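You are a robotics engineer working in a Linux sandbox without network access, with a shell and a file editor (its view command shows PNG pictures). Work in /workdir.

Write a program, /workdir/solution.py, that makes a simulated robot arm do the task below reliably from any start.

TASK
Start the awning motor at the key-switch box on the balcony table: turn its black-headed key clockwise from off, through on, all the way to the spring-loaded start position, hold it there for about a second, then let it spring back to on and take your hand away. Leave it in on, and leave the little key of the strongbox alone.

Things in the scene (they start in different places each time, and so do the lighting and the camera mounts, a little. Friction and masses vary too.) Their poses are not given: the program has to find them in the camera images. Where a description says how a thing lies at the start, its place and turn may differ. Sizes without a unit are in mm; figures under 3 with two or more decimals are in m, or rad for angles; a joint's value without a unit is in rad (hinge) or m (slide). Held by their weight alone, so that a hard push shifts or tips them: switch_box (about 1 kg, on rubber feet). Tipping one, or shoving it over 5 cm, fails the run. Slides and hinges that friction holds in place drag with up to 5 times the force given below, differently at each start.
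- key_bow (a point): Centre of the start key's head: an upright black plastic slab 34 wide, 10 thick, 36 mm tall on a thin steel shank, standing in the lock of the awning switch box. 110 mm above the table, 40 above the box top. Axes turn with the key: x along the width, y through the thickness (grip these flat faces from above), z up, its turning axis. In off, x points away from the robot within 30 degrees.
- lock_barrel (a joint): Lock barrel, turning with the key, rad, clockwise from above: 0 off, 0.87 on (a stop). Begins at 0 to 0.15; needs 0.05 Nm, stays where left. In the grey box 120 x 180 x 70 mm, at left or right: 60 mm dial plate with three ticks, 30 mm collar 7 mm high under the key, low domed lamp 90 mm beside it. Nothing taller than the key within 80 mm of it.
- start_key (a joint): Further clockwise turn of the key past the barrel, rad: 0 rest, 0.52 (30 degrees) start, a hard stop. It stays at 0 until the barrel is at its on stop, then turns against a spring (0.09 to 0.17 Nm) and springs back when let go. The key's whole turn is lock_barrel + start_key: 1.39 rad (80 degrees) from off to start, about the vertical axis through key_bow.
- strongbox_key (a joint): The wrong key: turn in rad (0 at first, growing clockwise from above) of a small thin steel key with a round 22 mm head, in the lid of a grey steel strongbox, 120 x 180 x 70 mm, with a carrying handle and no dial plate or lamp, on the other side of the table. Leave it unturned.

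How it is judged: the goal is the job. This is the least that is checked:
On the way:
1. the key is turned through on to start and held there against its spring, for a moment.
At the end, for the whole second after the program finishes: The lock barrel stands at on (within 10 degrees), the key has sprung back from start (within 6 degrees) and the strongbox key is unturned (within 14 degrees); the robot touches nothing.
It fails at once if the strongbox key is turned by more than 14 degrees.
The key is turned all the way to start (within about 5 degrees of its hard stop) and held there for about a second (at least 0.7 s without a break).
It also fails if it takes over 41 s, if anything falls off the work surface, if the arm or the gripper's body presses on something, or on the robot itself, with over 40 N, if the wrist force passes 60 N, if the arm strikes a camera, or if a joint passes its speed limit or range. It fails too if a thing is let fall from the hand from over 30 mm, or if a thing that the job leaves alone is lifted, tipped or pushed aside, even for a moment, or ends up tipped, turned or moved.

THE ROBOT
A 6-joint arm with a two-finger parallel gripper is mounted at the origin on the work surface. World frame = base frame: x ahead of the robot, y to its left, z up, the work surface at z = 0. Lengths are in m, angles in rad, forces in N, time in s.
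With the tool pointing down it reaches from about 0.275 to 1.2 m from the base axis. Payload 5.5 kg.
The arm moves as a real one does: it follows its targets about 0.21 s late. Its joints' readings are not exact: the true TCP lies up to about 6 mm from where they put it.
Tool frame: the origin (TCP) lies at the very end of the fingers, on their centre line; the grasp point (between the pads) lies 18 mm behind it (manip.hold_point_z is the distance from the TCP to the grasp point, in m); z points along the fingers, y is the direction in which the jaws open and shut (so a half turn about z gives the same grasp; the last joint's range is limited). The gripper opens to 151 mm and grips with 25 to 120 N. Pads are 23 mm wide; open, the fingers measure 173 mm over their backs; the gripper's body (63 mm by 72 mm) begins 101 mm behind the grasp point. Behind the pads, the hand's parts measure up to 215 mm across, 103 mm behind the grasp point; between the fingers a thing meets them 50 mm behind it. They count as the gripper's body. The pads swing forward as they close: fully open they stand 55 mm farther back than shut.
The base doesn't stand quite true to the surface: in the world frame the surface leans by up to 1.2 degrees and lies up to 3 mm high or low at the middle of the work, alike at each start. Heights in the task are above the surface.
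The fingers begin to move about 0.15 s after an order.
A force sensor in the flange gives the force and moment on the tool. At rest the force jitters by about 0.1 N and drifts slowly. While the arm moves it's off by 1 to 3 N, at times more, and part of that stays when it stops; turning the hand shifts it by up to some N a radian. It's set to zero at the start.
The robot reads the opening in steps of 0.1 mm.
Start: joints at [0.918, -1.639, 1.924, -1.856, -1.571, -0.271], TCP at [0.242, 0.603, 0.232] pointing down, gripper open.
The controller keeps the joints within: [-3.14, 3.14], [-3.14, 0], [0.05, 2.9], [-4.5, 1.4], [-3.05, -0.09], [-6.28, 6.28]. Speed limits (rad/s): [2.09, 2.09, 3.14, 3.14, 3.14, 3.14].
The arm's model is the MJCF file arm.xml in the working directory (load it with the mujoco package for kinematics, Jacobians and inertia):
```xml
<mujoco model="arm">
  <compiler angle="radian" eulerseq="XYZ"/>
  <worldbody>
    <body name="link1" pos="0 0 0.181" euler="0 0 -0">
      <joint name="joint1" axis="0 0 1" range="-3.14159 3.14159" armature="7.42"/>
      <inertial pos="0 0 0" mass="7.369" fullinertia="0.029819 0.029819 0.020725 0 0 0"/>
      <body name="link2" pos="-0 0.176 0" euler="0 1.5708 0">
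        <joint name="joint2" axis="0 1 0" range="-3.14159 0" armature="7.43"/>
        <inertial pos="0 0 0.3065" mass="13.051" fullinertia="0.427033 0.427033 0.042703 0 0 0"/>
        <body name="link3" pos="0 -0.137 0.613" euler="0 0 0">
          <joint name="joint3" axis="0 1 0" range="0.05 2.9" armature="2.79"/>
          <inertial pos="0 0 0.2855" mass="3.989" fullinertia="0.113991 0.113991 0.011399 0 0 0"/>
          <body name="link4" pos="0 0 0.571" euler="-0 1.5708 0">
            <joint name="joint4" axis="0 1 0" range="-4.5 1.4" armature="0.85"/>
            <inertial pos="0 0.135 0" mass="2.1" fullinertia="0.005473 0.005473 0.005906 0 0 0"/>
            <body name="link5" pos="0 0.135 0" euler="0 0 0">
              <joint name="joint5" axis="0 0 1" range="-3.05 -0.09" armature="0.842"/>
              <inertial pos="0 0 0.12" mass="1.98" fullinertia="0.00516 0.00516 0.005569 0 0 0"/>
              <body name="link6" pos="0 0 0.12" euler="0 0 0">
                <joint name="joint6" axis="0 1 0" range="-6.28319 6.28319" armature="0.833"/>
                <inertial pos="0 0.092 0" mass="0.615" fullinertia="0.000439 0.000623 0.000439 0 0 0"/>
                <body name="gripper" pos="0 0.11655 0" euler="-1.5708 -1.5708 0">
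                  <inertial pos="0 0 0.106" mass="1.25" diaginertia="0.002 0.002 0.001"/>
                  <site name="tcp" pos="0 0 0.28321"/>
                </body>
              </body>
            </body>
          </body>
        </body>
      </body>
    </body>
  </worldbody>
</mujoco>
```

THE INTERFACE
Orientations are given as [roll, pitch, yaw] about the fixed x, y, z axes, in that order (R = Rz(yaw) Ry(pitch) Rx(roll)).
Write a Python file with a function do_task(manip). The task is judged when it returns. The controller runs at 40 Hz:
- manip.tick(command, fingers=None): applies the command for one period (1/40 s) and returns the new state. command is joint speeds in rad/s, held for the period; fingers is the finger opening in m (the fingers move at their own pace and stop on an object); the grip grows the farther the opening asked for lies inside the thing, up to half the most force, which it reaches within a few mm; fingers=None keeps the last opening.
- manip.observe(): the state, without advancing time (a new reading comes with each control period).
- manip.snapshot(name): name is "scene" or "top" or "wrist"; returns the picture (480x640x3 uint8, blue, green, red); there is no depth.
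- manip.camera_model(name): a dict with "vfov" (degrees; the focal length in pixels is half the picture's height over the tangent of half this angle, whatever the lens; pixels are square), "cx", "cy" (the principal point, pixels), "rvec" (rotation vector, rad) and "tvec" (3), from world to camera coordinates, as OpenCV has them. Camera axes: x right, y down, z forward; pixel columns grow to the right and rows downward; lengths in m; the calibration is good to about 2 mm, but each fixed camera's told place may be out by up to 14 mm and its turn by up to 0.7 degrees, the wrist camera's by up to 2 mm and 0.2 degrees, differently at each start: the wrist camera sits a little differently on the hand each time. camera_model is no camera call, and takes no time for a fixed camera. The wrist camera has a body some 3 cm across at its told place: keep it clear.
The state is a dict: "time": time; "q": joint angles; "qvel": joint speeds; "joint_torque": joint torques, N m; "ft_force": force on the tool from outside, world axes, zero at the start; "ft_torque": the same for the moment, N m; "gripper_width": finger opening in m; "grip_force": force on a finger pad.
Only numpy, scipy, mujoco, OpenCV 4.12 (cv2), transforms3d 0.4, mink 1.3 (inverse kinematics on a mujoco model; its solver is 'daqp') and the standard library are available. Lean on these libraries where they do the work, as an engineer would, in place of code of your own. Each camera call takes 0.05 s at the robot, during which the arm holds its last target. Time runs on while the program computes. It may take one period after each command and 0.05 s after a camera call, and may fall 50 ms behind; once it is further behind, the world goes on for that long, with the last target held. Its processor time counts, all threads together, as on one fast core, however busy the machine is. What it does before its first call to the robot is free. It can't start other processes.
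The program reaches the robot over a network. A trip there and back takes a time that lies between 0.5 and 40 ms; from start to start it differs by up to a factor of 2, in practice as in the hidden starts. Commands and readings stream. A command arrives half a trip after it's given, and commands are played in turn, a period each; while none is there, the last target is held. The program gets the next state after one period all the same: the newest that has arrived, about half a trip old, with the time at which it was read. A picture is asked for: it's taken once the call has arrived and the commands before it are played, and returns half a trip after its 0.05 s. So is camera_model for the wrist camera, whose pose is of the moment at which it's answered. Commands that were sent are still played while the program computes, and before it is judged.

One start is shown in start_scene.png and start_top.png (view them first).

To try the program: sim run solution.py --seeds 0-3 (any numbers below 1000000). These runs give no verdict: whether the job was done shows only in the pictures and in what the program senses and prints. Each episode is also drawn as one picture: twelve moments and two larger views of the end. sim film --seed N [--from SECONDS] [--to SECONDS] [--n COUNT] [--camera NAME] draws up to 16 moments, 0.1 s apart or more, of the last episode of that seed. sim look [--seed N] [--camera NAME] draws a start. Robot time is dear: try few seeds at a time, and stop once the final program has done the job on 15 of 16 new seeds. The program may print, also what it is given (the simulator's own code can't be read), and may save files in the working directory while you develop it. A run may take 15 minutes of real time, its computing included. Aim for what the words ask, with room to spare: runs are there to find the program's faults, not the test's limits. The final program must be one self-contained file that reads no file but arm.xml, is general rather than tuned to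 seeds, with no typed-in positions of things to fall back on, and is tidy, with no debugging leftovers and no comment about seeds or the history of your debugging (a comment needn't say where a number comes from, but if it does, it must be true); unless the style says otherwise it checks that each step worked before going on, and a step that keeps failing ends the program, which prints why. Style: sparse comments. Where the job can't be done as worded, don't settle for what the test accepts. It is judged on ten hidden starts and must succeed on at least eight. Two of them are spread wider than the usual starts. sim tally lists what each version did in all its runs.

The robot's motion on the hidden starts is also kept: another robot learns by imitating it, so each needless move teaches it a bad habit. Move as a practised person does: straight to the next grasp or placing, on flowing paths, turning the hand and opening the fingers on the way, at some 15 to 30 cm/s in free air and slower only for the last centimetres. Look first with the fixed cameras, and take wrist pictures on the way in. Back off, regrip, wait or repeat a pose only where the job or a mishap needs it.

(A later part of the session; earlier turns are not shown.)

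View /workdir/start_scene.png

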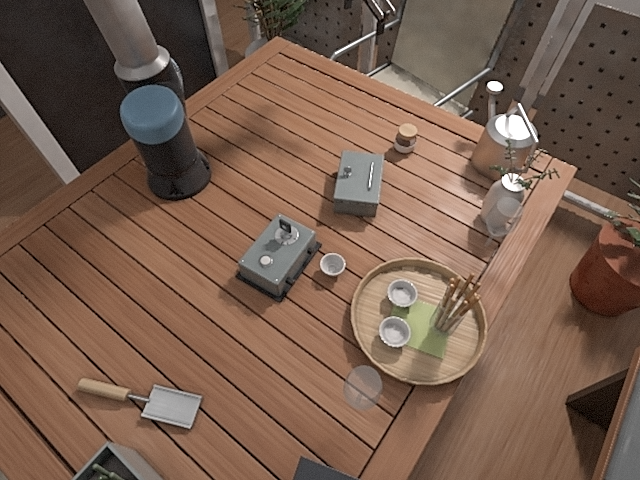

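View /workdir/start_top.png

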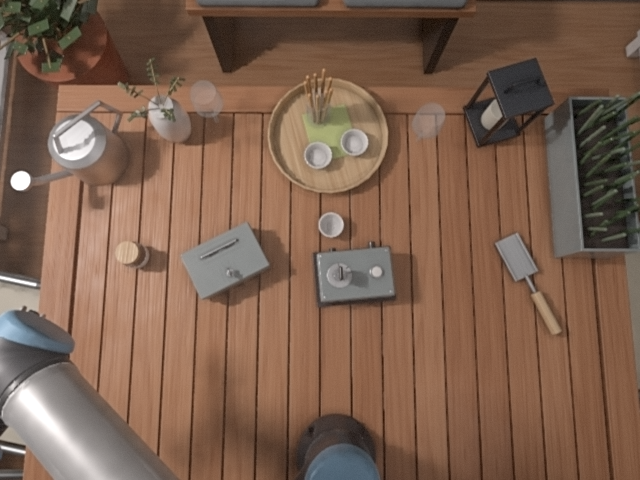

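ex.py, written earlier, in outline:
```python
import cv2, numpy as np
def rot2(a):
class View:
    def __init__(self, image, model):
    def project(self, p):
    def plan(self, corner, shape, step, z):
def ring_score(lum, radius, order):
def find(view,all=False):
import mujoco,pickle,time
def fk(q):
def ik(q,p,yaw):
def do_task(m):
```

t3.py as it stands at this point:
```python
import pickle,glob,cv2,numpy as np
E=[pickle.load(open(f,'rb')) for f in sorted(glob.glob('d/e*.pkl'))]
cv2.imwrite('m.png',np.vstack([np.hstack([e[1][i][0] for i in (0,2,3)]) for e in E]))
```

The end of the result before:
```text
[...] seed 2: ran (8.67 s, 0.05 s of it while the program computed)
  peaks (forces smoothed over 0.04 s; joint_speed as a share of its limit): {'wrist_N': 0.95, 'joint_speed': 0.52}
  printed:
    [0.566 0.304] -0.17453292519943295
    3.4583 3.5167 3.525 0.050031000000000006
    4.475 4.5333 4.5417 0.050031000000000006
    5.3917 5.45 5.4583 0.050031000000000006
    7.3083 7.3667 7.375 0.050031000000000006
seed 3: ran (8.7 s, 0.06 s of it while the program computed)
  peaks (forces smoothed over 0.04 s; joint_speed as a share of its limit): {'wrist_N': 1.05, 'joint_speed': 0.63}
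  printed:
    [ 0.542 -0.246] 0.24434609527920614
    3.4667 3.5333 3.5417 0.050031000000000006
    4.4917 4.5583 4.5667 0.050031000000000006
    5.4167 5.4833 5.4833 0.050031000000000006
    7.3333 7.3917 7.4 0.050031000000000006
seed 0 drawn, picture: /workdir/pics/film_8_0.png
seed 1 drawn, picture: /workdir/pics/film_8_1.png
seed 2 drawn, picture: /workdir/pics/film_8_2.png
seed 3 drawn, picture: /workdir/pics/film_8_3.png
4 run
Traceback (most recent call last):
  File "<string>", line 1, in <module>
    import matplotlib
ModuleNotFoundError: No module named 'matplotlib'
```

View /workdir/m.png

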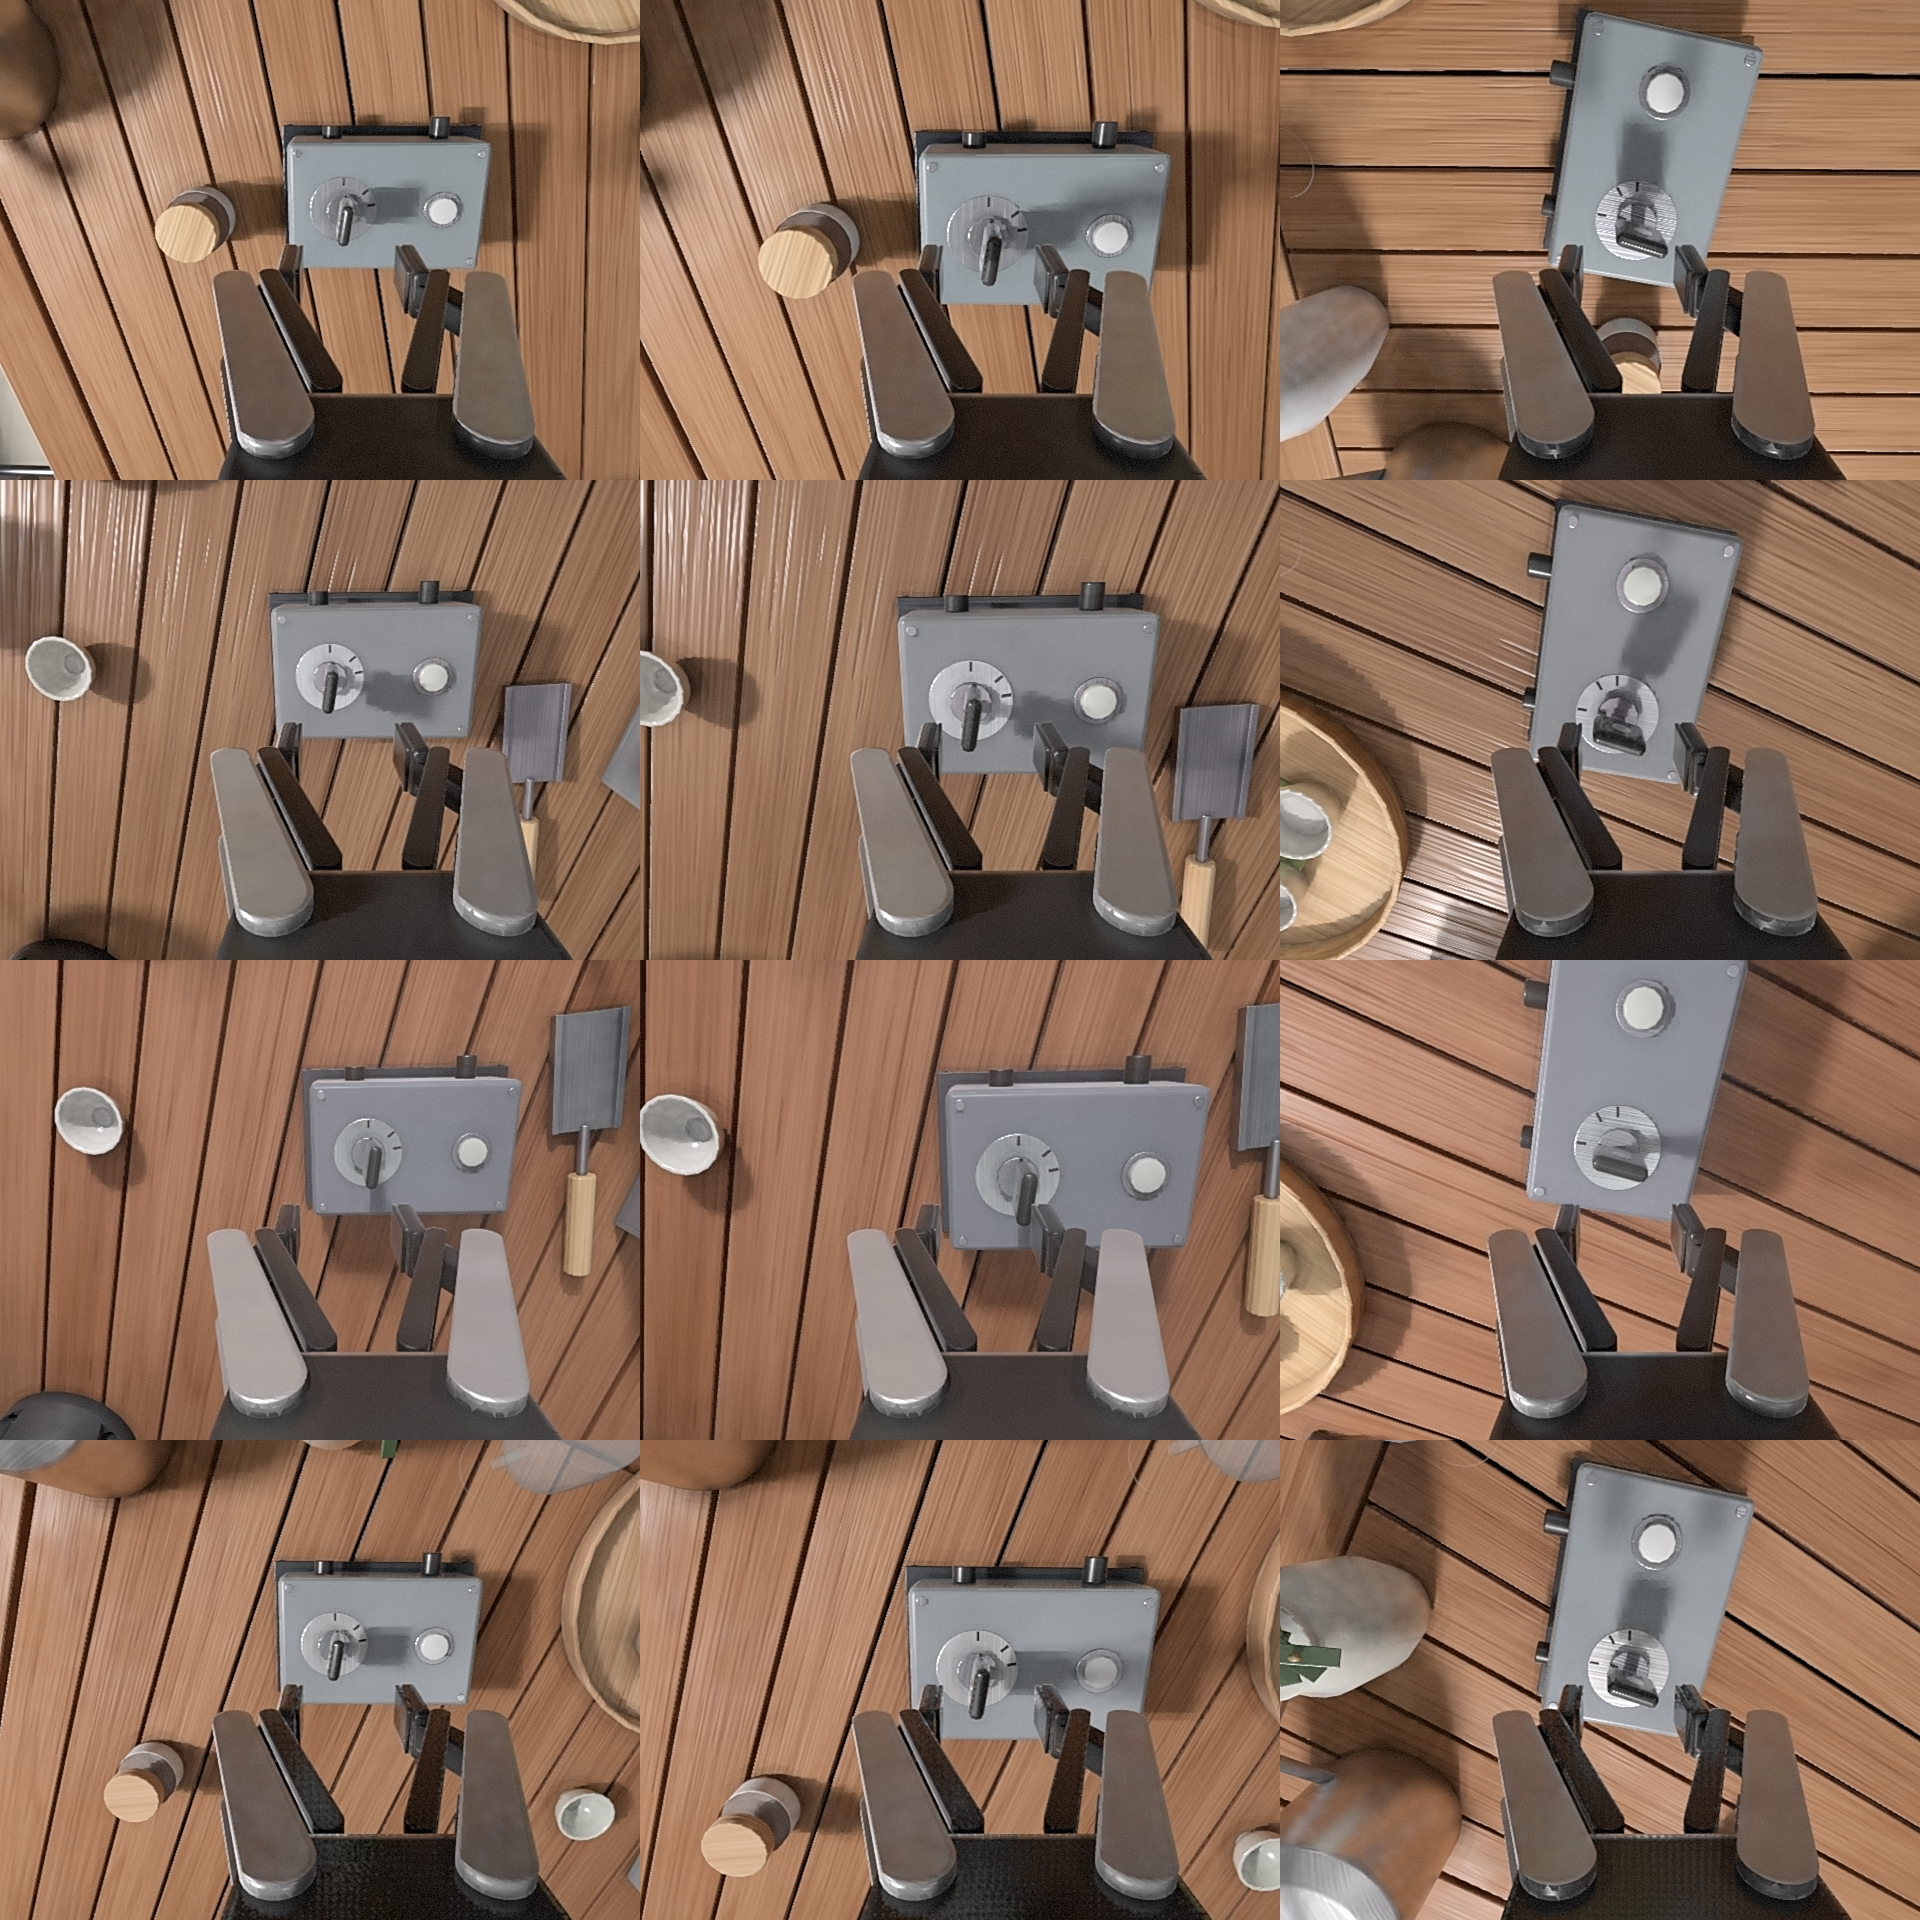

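```bash
cd /workdir; cat > t3.py <<'E'
import pickle,glob,cv2,numpy as np
from ex import *
np.set_printoptions(precision=4,suppress=True,linewidth=200)
E=[pickle.load(open(f,'rb')) for f in sorted(glob.glob('d/e*.pkl'))]
cv2.imwrite('m.png',np.vstack([np.hstack([cv2.resize(e[1][i][0][150:310,260:420],None,fx=3,fy=3,interpolation=cv2.INTER_CUBIC) for e in E]) for i in (0,1,2,3)]))
L=E[1][0]
for i,(q,s) in enumerate(L):
    if i%5==0:print('%.3f'%s['time'],fk(q)[0],fk(s['q'])[0],'%.3f %.3f'%(q[5],s['q'][5]),s['ft_force'].round(2),s['ft_torque'].round(3),s['gripper_width'])
for e in E:
  for im,c,s in e[1]:
    v=View(im,c);p,R=fk(s['q']);print(R.T@(v.eye-p),cv2.Rodrigues(R.T@v.R.T)[0].ravel(),s['ft_force'],s['ft_torque'])
  print(e[0][-1][0]-e[0][-1][1]['q'])
E
python t3.py
```

View /workdir/m.png

```text
0.142 [0.2422 0.6032 0.232 ] [0.2422 0.6032 0.232 ] -0.271 -0.271 [-0.27 -0.16 -0.1 ] [ 0.001 -0.004  0.008] 0.15074700000000002
0.267 [0.2425 0.6022 0.232 ] [0.2422 0.6032 0.232 ] -0.271 -0.271 [-0.07  0.29 -0.17] [ 0.016 -0.009 -0.004] 0.15074700000000002
0.392 [0.2442 0.5975 0.2319] [0.2424 0.6025 0.232 ] -0.273 -0.271 [ 0.    0.32 -0.24] [ 0.042  0.011 -0.009] 0.13875700000000002
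0.517 [0.248  0.5869 0.2318] [0.2435 0.5996 0.2319] -0.276 -0.272 [-0.84 -0.22 -0.54] [0.087 0.034 0.001] 0.120118
0.642 [0.2543 0.5688 0.2315] [0.2462 0.5921 0.2319] -0.283 -0.275 [-0.11  1.32 -0.08] [ 0.133  0.043 -0.001] 0.09657400000000001
0.767 [0.2636 0.5425 0.2312] [0.2511 0.5783 0.2316] -0.296 -0.280 [-0.92  1.12 -1.48] [0.154 0.064 0.   ] 0.07379300000000001
0.892 [0.2759 0.5077 0.2307] [0.2589 0.5573 0.2316] -0.316 -0.289 [-0.57  2.74 -1.12] [ 0.167  0.063 -0.008] 0.053846000000000005
1.017 [0.2911 0.4647 0.2301] [0.2697 0.528  0.2314] -0.347 -0.305 [-0.52  2.18 -0.86] [0.172 0.079 0.005] 0.050031000000000006
1.142 [0.3089 0.4144 0.2293] [0.2835 0.4905 0.2311] -0.392 -0.330 [-0.33  1.22 -1.43] [ 0.164  0.056 -0.004] 0.050031000000000006
1.267 [0.3289 0.3577 0.2285] [0.3003 0.4453 0.2307] -0.455 -0.367 [-0.02  1.26  0.3 ] [0.125 0.043 0.004] 0.050031000000000006
1.392 [0.3506 0.2962 0.2277] [0.3196 0.3932 0.2301] -0.535 -0.419 [-1.01  0.55  0.97] [0.108 0.03  0.001] 0.050031000000000006
1.517 [0.3734 0.2315 0.2268] [0.3408 0.3355 0.2293] -0.628 -0.487 [-1.05 -0.79 -1.62] [ 0.072  0.01  -0.006] 0.050031000000000006
1.642 [0.3968 0.1653 0.2258] [0.3633 0.2739 0.2282] -0.724 -0.570 [-0.86 -0.08 -0.05] [ 0.028 -0.001 -0.011] 0.050031000000000006
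1.767 [0.42   0.0995 0.2249] [0.3865 0.21   0.2271] -0.811 -0.661 [ 0.52 -1.06  0.99] [-0.009 -0.021 -0.007] 0.050031000000000006
1.892 [0.4425 0.0359 0.224 ] [0.4097 0.1455 0.2258] -0.880 -0.749 [ 1.28 -1.71 -2.96] [-0.041 -0.036 -0.003] 0.050031000000000006
2.017 [ 0.4636 -0.0238  0.2231] [0.4321 0.0817 0.2248] -0.927 -0.827 [-0.03  0.6   0.71] [-0.074 -0.049 -0.002] 0.050031000000000006
2.142 [ 0.4827 -0.0781  0.2224] [0.4533 0.0204 0.2241] -0.955 -0.887 [-0.6  -1.83  0.19] [-0.114 -0.054 -0.008] 0.050031000000000006
2.267 [ 0.4995 -0.1256  0.2217] [ 0.4728 -0.037   0.2235] -0.969 -0.928 [ 2.28 -1.42 -0.39] [-0.152 -0.068 -0.009] 0.050031000000000006
2.392 [ 0.5135 -0.1654  0.2211] [ 0.4901 -0.0889  0.2229] -0.974 -0.953 [-1.09 -1.94  1.86] [-0.189 -0.073 -0.004] 0.050031000000000006
2.517 [ 0.5246 -0.1968  0.2207] [ 0.505  -0.134   0.2223] -0.974 -0.966 [-0.38 -2.43  0.06] [-0.209 -0.085 -0.003] 0.050031000000000006
2.642 [ 0.5327 -0.2198  0.2204] [ 0.5173 -0.1712  0.2216] -0.971 -0.971 [ 2.58 -1.17 -2.12] [-0.219 -0.092 -0.012] 0.050031000000000006
2.767 [ 0.538  -0.2348  0.2202] [ 0.5269 -0.2002  0.221 ] -0.969 -0.971 [ 0.83 -2.91 -0.8 ] [-0.227 -0.083 -0.006] 0.050031000000000006
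2.892 [ 0.5409 -0.2428  0.22  ] [ 0.5337 -0.221   0.2206] -0.968 -0.970 [ 0.21 -2.35 -1.06] [-0.215 -0.083 -0.011] 0.050031000000000006
3.017 [ 0.5419 -0.2457  0.22  ] [ 0.5381 -0.2343  0.2202] -0.967 -0.969 [ 0.57 -2.73 -1.07] [-0.185 -0.074 -0.008] 0.050031000000000006
3.142 [ 0.542 -0.246  0.22 ] [ 0.5405 -0.2414  0.2201] -0.967 -0.968 [ 0.19 -2.07 -0.59] [-0.133 -0.058  0.001] 0.050031000000000006
3.267 [ 0.542 -0.246  0.22 ] [ 0.5415 -0.2444  0.22  ] -0.967 -0.967 [ 0.68 -1.94 -0.37] [-0.097 -0.038 -0.018] 0.050031000000000006
3.392 [ 0.542 -0.246  0.22 ] [ 0.5418 -0.2455  0.22  ] -0.967 -0.967 [-0.08 -1.88 -0.67] [-0.064 -0.023 -0.012] 0.050031000000000006
3.592 [ 0.542  -0.246   0.2197] [ 0.542  -0.2459  0.22  ] -0.967 -0.967 [ 0.32 -1.84 -0.65] [-0.062 -0.033 -0.003] 0.050031000000000006
3.717 [ 0.542  -0.246   0.2124] [ 0.542  -0.246   0.2197] -0.967 -0.967 [-0.03 -1.64  0.06] [-0.048 -0.015 -0.022] 0.050031000000000006
3.842 [ 0.542 -0.246  0.195] [ 0.5422 -0.2462  0.2155] -0.967 -0.967 [ 0.25 -1.69  0.84] [-0.058 -0.026 -0.006] 0.050031000000000006
3.967 [ 0.542  -0.246   0.1776] [ 0.5422 -0.2462  0.2039] -0.967 -0.967 [ 0.45 -1.47  0.76] [-0.041 -0.021 -0.016] 0.050031000000000006
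4.092 [ 0.542  -0.246   0.1703] [ 0.5422 -0.2461  0.1887] -0.967 -0.967 [ 0.25 -1.79  0.28] [-0.063 -0.038 -0.008] 0.050031000000000006
4.217 [ 0.542 -0.246  0.17 ] [ 0.5419 -0.246   0.1775] -0.967 -0.967 [ 1.45 -1.79 -0.8 ] [-0.058 -0.037 -0.024] 0.050031000000000006
4.342 [ 0.542 -0.246  0.17 ] [ 0.5419 -0.2459  0.1725] -0.967 -0.967 [ 0.02 -2.32 -0.51] [-0.068 -0.034 -0.018] 0.050031000000000006
4.467 [ 0.542 -0.246  0.17 ] [ 0.542  -0.246   0.1708] -0.967 -0.967 [ 0.04 -1.84  0.09] [-0.06  -0.026 -0.016] 0.050031000000000006
4.667 [ 0.542  -0.246   0.1686] [ 0.542  -0.246   0.1701] -0.967 -0.967 [ 0.14 -1.83  0.22] [-0.06  -0.032 -0.016] 0.050031000000000006
4.792 [ 0.542  -0.246   0.1598] [ 0.5421 -0.2461  0.1691] -0.967 -0.967 [ 0.18 -1.69  0.66] [-0.061 -0.028 -0.016] 0.050031000000000006
4.917 [ 0.542  -0.246   0.1491] [ 0.5422 -0.2461  0.1639] -0.967 -0.967 [ 0.15 -1.83 -0.21] [-0.068 -0.03  -0.019] 0.050031000000000006
5.042 [ 0.542 -0.246  0.145] [ 0.5421 -0.2461  0.1555] -0.967 -0.967 [ 0.99 -1.84 -0.67] [-0.067 -0.034 -0.006] 0.050031000000000006
5.167 [ 0.542 -0.246  0.145] [ 0.5419 -0.2459  0.1491] -0.967 -0.967 [ 0.7  -1.8  -1.27] [-0.062 -0.033 -0.012] 0.050031000000000006
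5.292 [ 0.542 -0.246  0.145] [ 0.5419 -0.2459  0.1464] -0.967 -0.967 [ 0.73 -1.53 -0.75] [-0.056 -0.041 -0.012] 0.050031000000000006
5.417 [ 0.542 -0.246  0.145] [ 0.542  -0.246   0.1455] -0.967 -0.967 [ 0.49 -1.91 -0.25] [-0.057 -0.019 -0.01 ] 0.050031000000000006
5.608 [ 0.542 -0.246  0.145] [ 0.542  -0.246   0.1451] -0.960 -0.967 [ 0.76 -1.75 -0.07] [-0.062 -0.038 -0.014] 0.050031000000000006
5.733 [ 0.542 -0.246  0.145] [ 0.542 -0.246  0.145] -0.918 -0.962 [ 0.69 -1.92  0.59] [-0.063 -0.036 -0.014] 0.050031000000000006
5.858 [ 0.542 -0.246  0.145] [ 0.542 -0.246  0.145] -0.823 -0.935 [ 0.56 -2.16 -0.31] [-0.064 -0.029 -0.011] 0.050031000000000006
5.983 [ 0.542 -0.246  0.145] [ 0.542 -0.246  0.145] -0.675 -0.869 [ 0.26 -1.53  0.45] [-0.059 -0.027 -0.01 ] 0.050031000000000006
6.108 [ 0.542 -0.246  0.145] [ 0.542 -0.246  0.145] -0.485 -0.756 [ 0.54 -2.31  0.73] [-0.061 -0.042 -0.006] 0.050031000000000006
6.233 [ 0.542 -0.246  0.145] [ 0.542 -0.246  0.145] -0.272 -0.597 [-0.87 -2.79  0.45] [-0.069 -0.032 -0.017] 0.050031000000000006
6.358 [ 0.542 -0.246  0.145] [ 0.542 -0.246  0.145] -0.059 -0.406 [ 0.29 -1.91 -0.67] [-0.073 -0.025 -0.019] 0.050031000000000006
6.483 [ 0.542 -0.246  0.145] [ 0.542 -0.246  0.145] 0.131 -0.201 [-0.37 -3.23  0.48] [-0.083 -0.019 -0.019] 0.050031000000000006
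6.608 [ 0.542 -0.246  0.145] [ 0.542 -0.246  0.145] 0.279 -0.005 [ 0.06 -2.9   0.8 ] [-0.072 -0.026 -0.009] 0.050031000000000006
6.733 [ 0.542 -0.246  0.145] [ 0.542 -0.246  0.145] 0.374 0.164 [-0.4  -2.95  0.08] [-0.072 -0.014 -0.033] 0.050031000000000006
6.858 [ 0.542 -0.246  0.145] [ 0.542 -0.246  0.145] 0.416 0.289 [-1.25 -2.79 -0.62] [-0.068 -0.014 -0.028] 0.050031000000000006
6.983 [ 0.542 -0.246  0.145] [ 0.542 -0.246  0.145] 0.423 0.366 [-0.97 -3.26 -0.01] [-0.081 -0.012 -0.019] 0.050031000000000006
7.108 [ 0.542 -0.246  0.145] [ 0.542 -0.246  0.145] 0.423 0.402 [-1.17 -3.83  0.  ] [-0.089 -0.006 -0.023] 0.050031000000000006
7.233 [ 0.542 -0.246  0.145] [ 0.542 -0.246  0.145] 0.423 0.416 [-0.87 -3.99 -0.05] [-0.089 -0.018 -0.011] 0.050031000000000006
[ 0.0865 -0.0131 -0.2239] [-0.2571 -0.2553  1.5554] [-2.1769 -1.1     0.2675] [ 0.0026 -0.0423 -0.0349]
[ 0.0865 -0.0131 -0.2238] [-0.2571 -0.2553  1.5554] [-2.3671 -0.9118  0.9319] [-0.0157 -0.0302 -0.0284]
[ 0.0865 -0.0131 -0.2238] [-0.2571 -0.2553  1.5554] [-2.75   -1.5439  0.6122] [-0.0128 -0.0336 -0.0421]
[ 0.0865 -0.013  -0.2239] [-0.2571 -0.2554  1.5555] [-5.1123  1.3509  0.7001] [-0.0268 -0.0525 -0.003 ]
[-0.     -0.      0.     -0.     -0.      0.0029]
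[ 0.0865 -0.0131 -0.2239] [-0.2571 -0.2553  1.5554] [ 0.25   -1.891  -0.5838] [-0.0561 -0.0289 -0.0125]
[ 0.0865 -0.0131 -0.2239] [-0.2572 -0.2553  1.5554] [-0.0545 -1.9066 -0.0608] [-0.0632 -0.0314 -0.0236]
[ 0.0865 -0.0131 -0.2239] [-0.2571 -0.2553  1.5554] [ 0.6212 -2.0963 -0.0073] [-0.0622 -0.0336 -0.0054]
[ 0.0865 -0.0131 -0.2239] [-0.2571 -0.2554  1.5555] [-1.2749 -3.7208  0.0422] [-0.0862 -0.0128 -0.0178]
[-0.     -0.      0.     -0.     -0.      0.0029]
[ 0.0865 -0.013  -0.2239] [-0.2572 -0.2553  1.5554] [-6.1118 -0.0978  0.0338] [-0.0301  0.0023 -0.0104]
[ 0.0865 -0.0131 -0.2238] [-0.2571 -0.2553  1.5554] [-5.8635 -0.8516  0.0666] [-0.0339  0.0059 -0.0133]
[ 0.0865 -0.0131 -0.2238] [-0.2571 -0.2553  1.5554] [-5.9854 -0.5938  0.7638] [-0.0437 -0.0151 -0.0203]
[ 0.0865 -0.013  -0.2239] [-0.2571 -0.2554  1.5555] [-10.6156   6.065    0.7129] [-0.0127  0.0356 -0.167 ]
[-0.      0.     -0.     -0.     -0.      0.0029]
[ 0.0865 -0.0131 -0.2239] [-0.2571 -0.2553  1.5554] [ 5.8379 -3.7531 -0.0484] [-0.1457 -0.2045 -0.0621]
[ 0.0865 -0.0131 -0.2239] [-0.2571 -0.2553  1.5554] [ 6.5752 -4.0447  0.0404] [-0.1545 -0.2306 -0.0471]
[ 0.0865 -0.0131 -0.2238] [-0.2572 -0.2553  1.5554] [ 6.3078 -4.2814  0.2508] [-0.156  -0.2332 -0.0571]
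[ 0.0865 -0.0131 -0.2239] [-0.2571 -0.2553  1.5554] [  4.555  -16.7751   0.417 ] [-0.5727 -0.1817 -0.1599]
[ 0.      0.     -0.     -0.      0.      0.0029]
```

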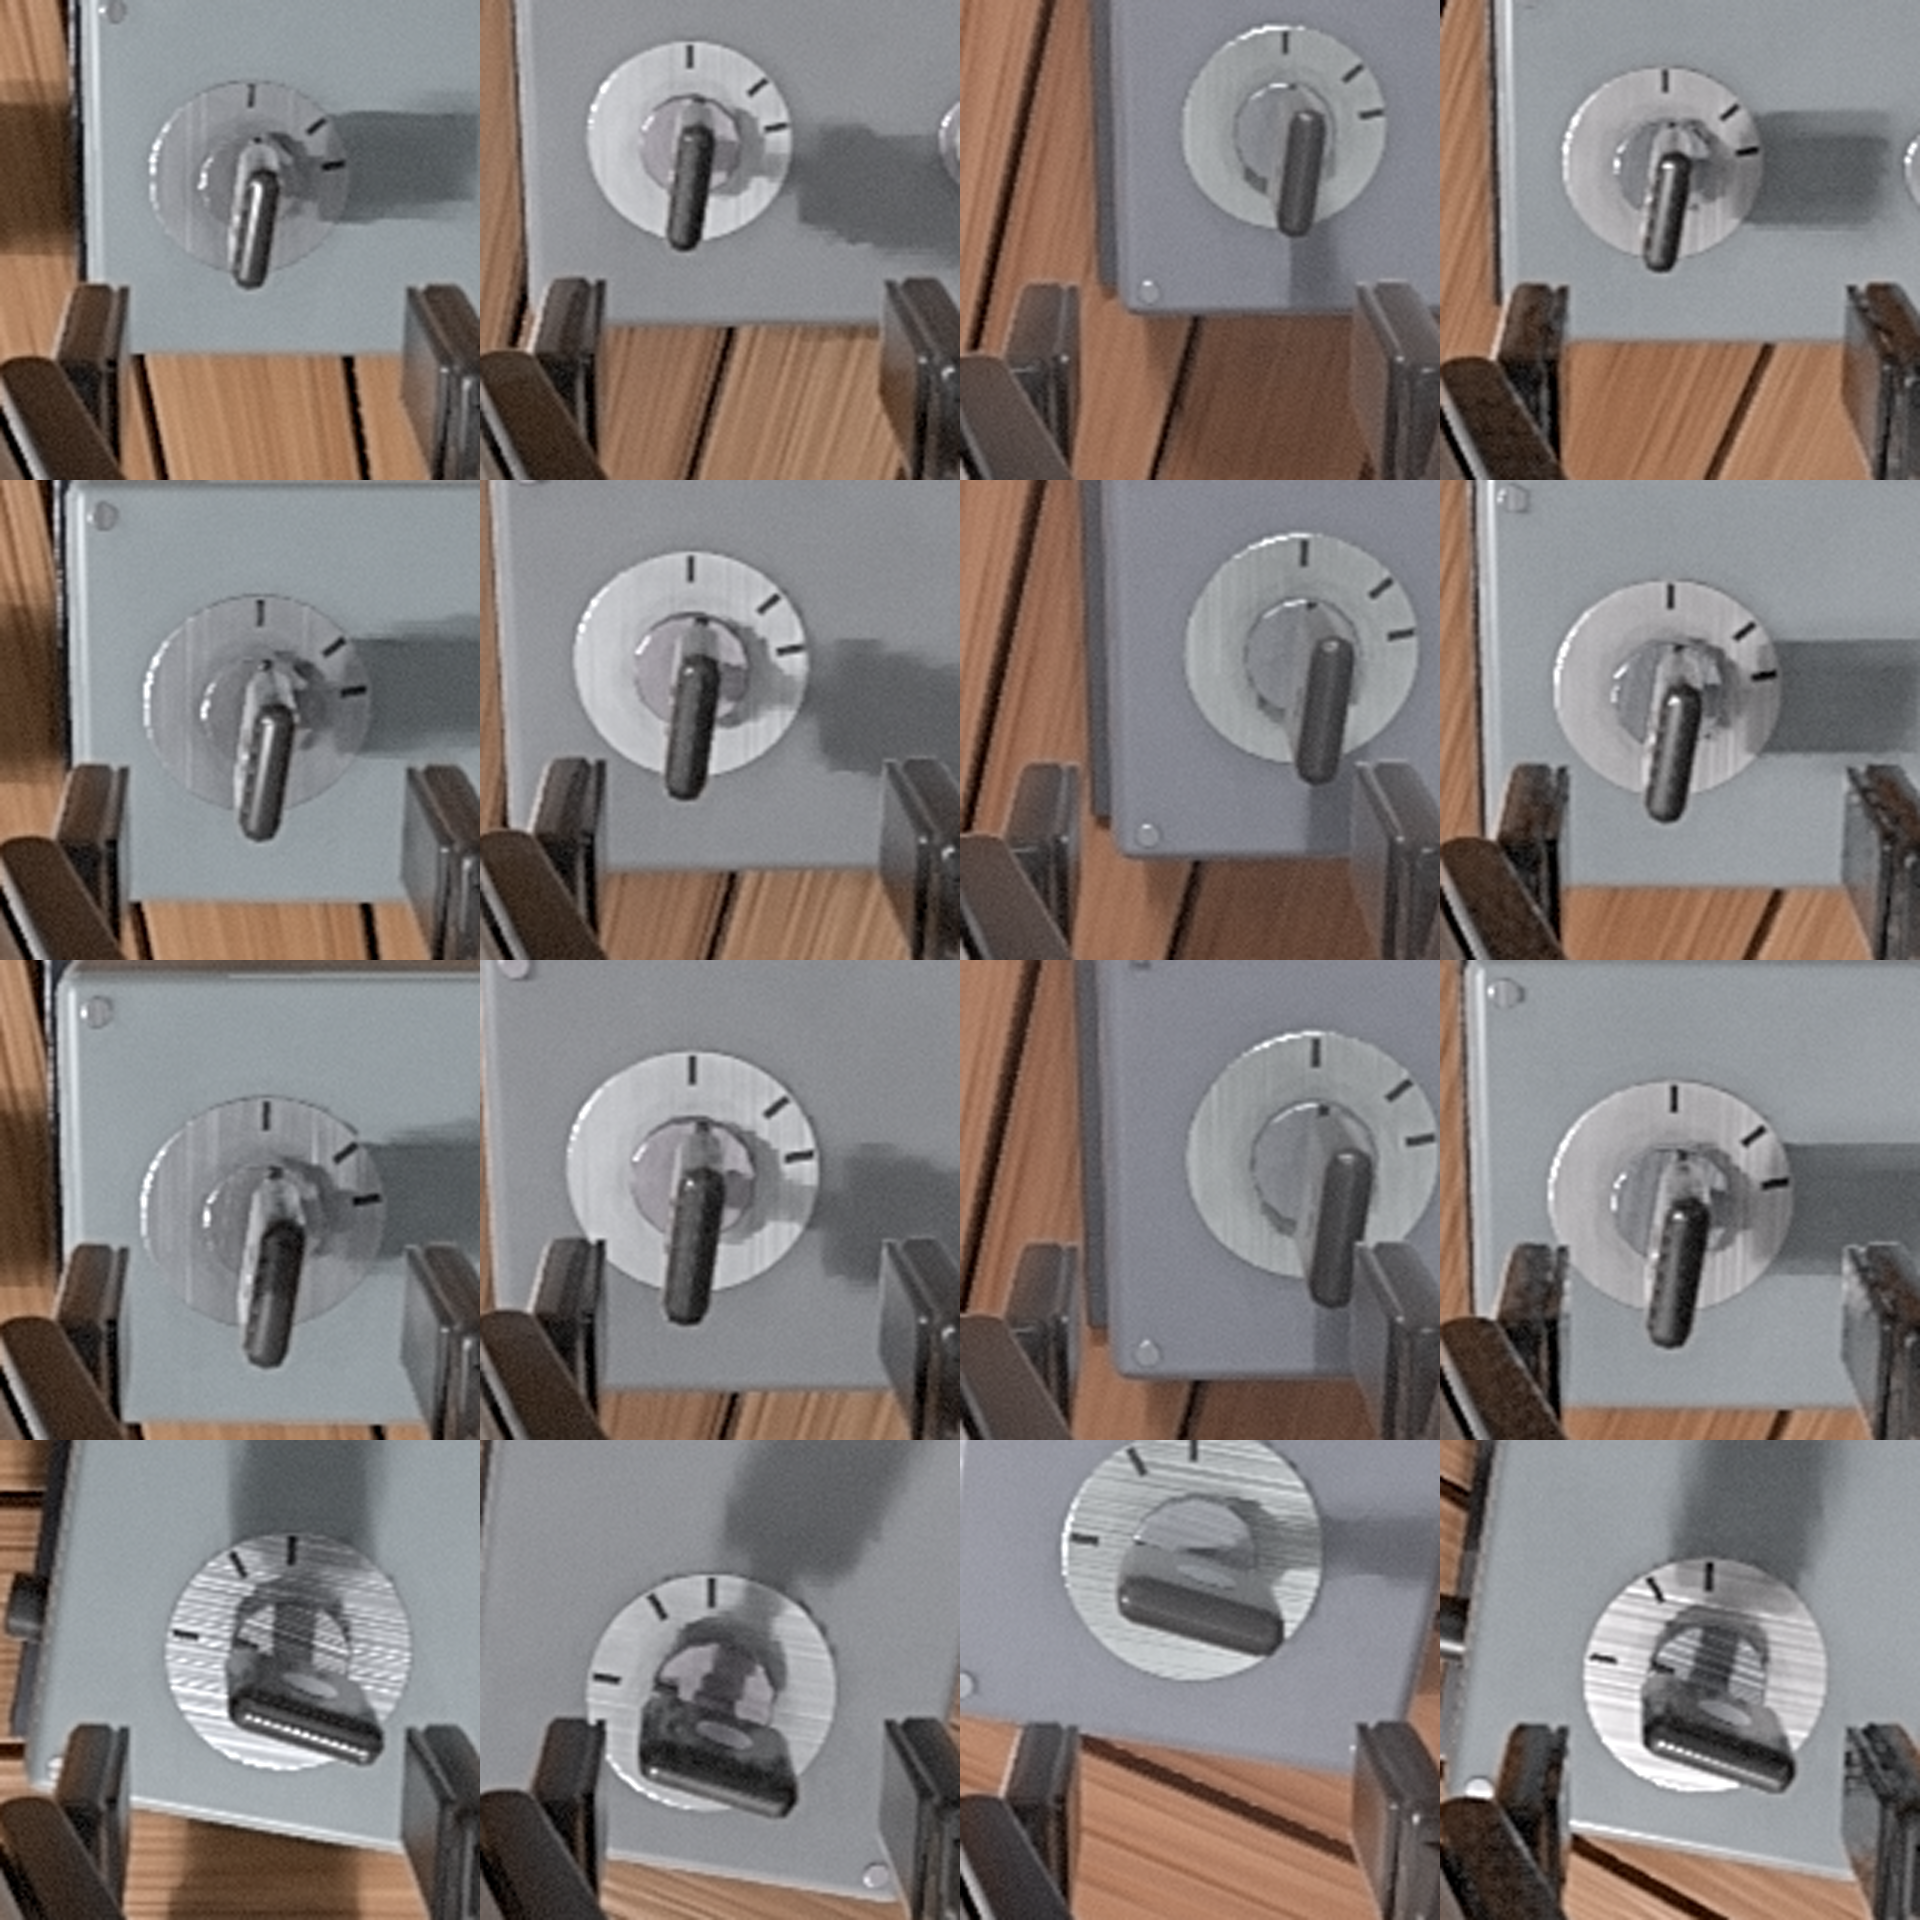

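```bash
cd /workdir; cat > t4.py <<'E'
import pickle,glob,cv2,numpy as np
from ex import *
E=[pickle.load(open(f,'rb')) for f in sorted(glob.glob('d/e*.pkl'))]
o=[]
for e in E:
  r=[]
  for i in (0,2,3):
    v=View(*e[1][i][:2]);r.append(v.plan(e[2]-[.08,.17],(400,620),.0004,.07))
  o.append(np.hstack(r))
cv2.imwrite('m.png',np.vstack(o))
E
python t4.py
```

View /workdir/m.png

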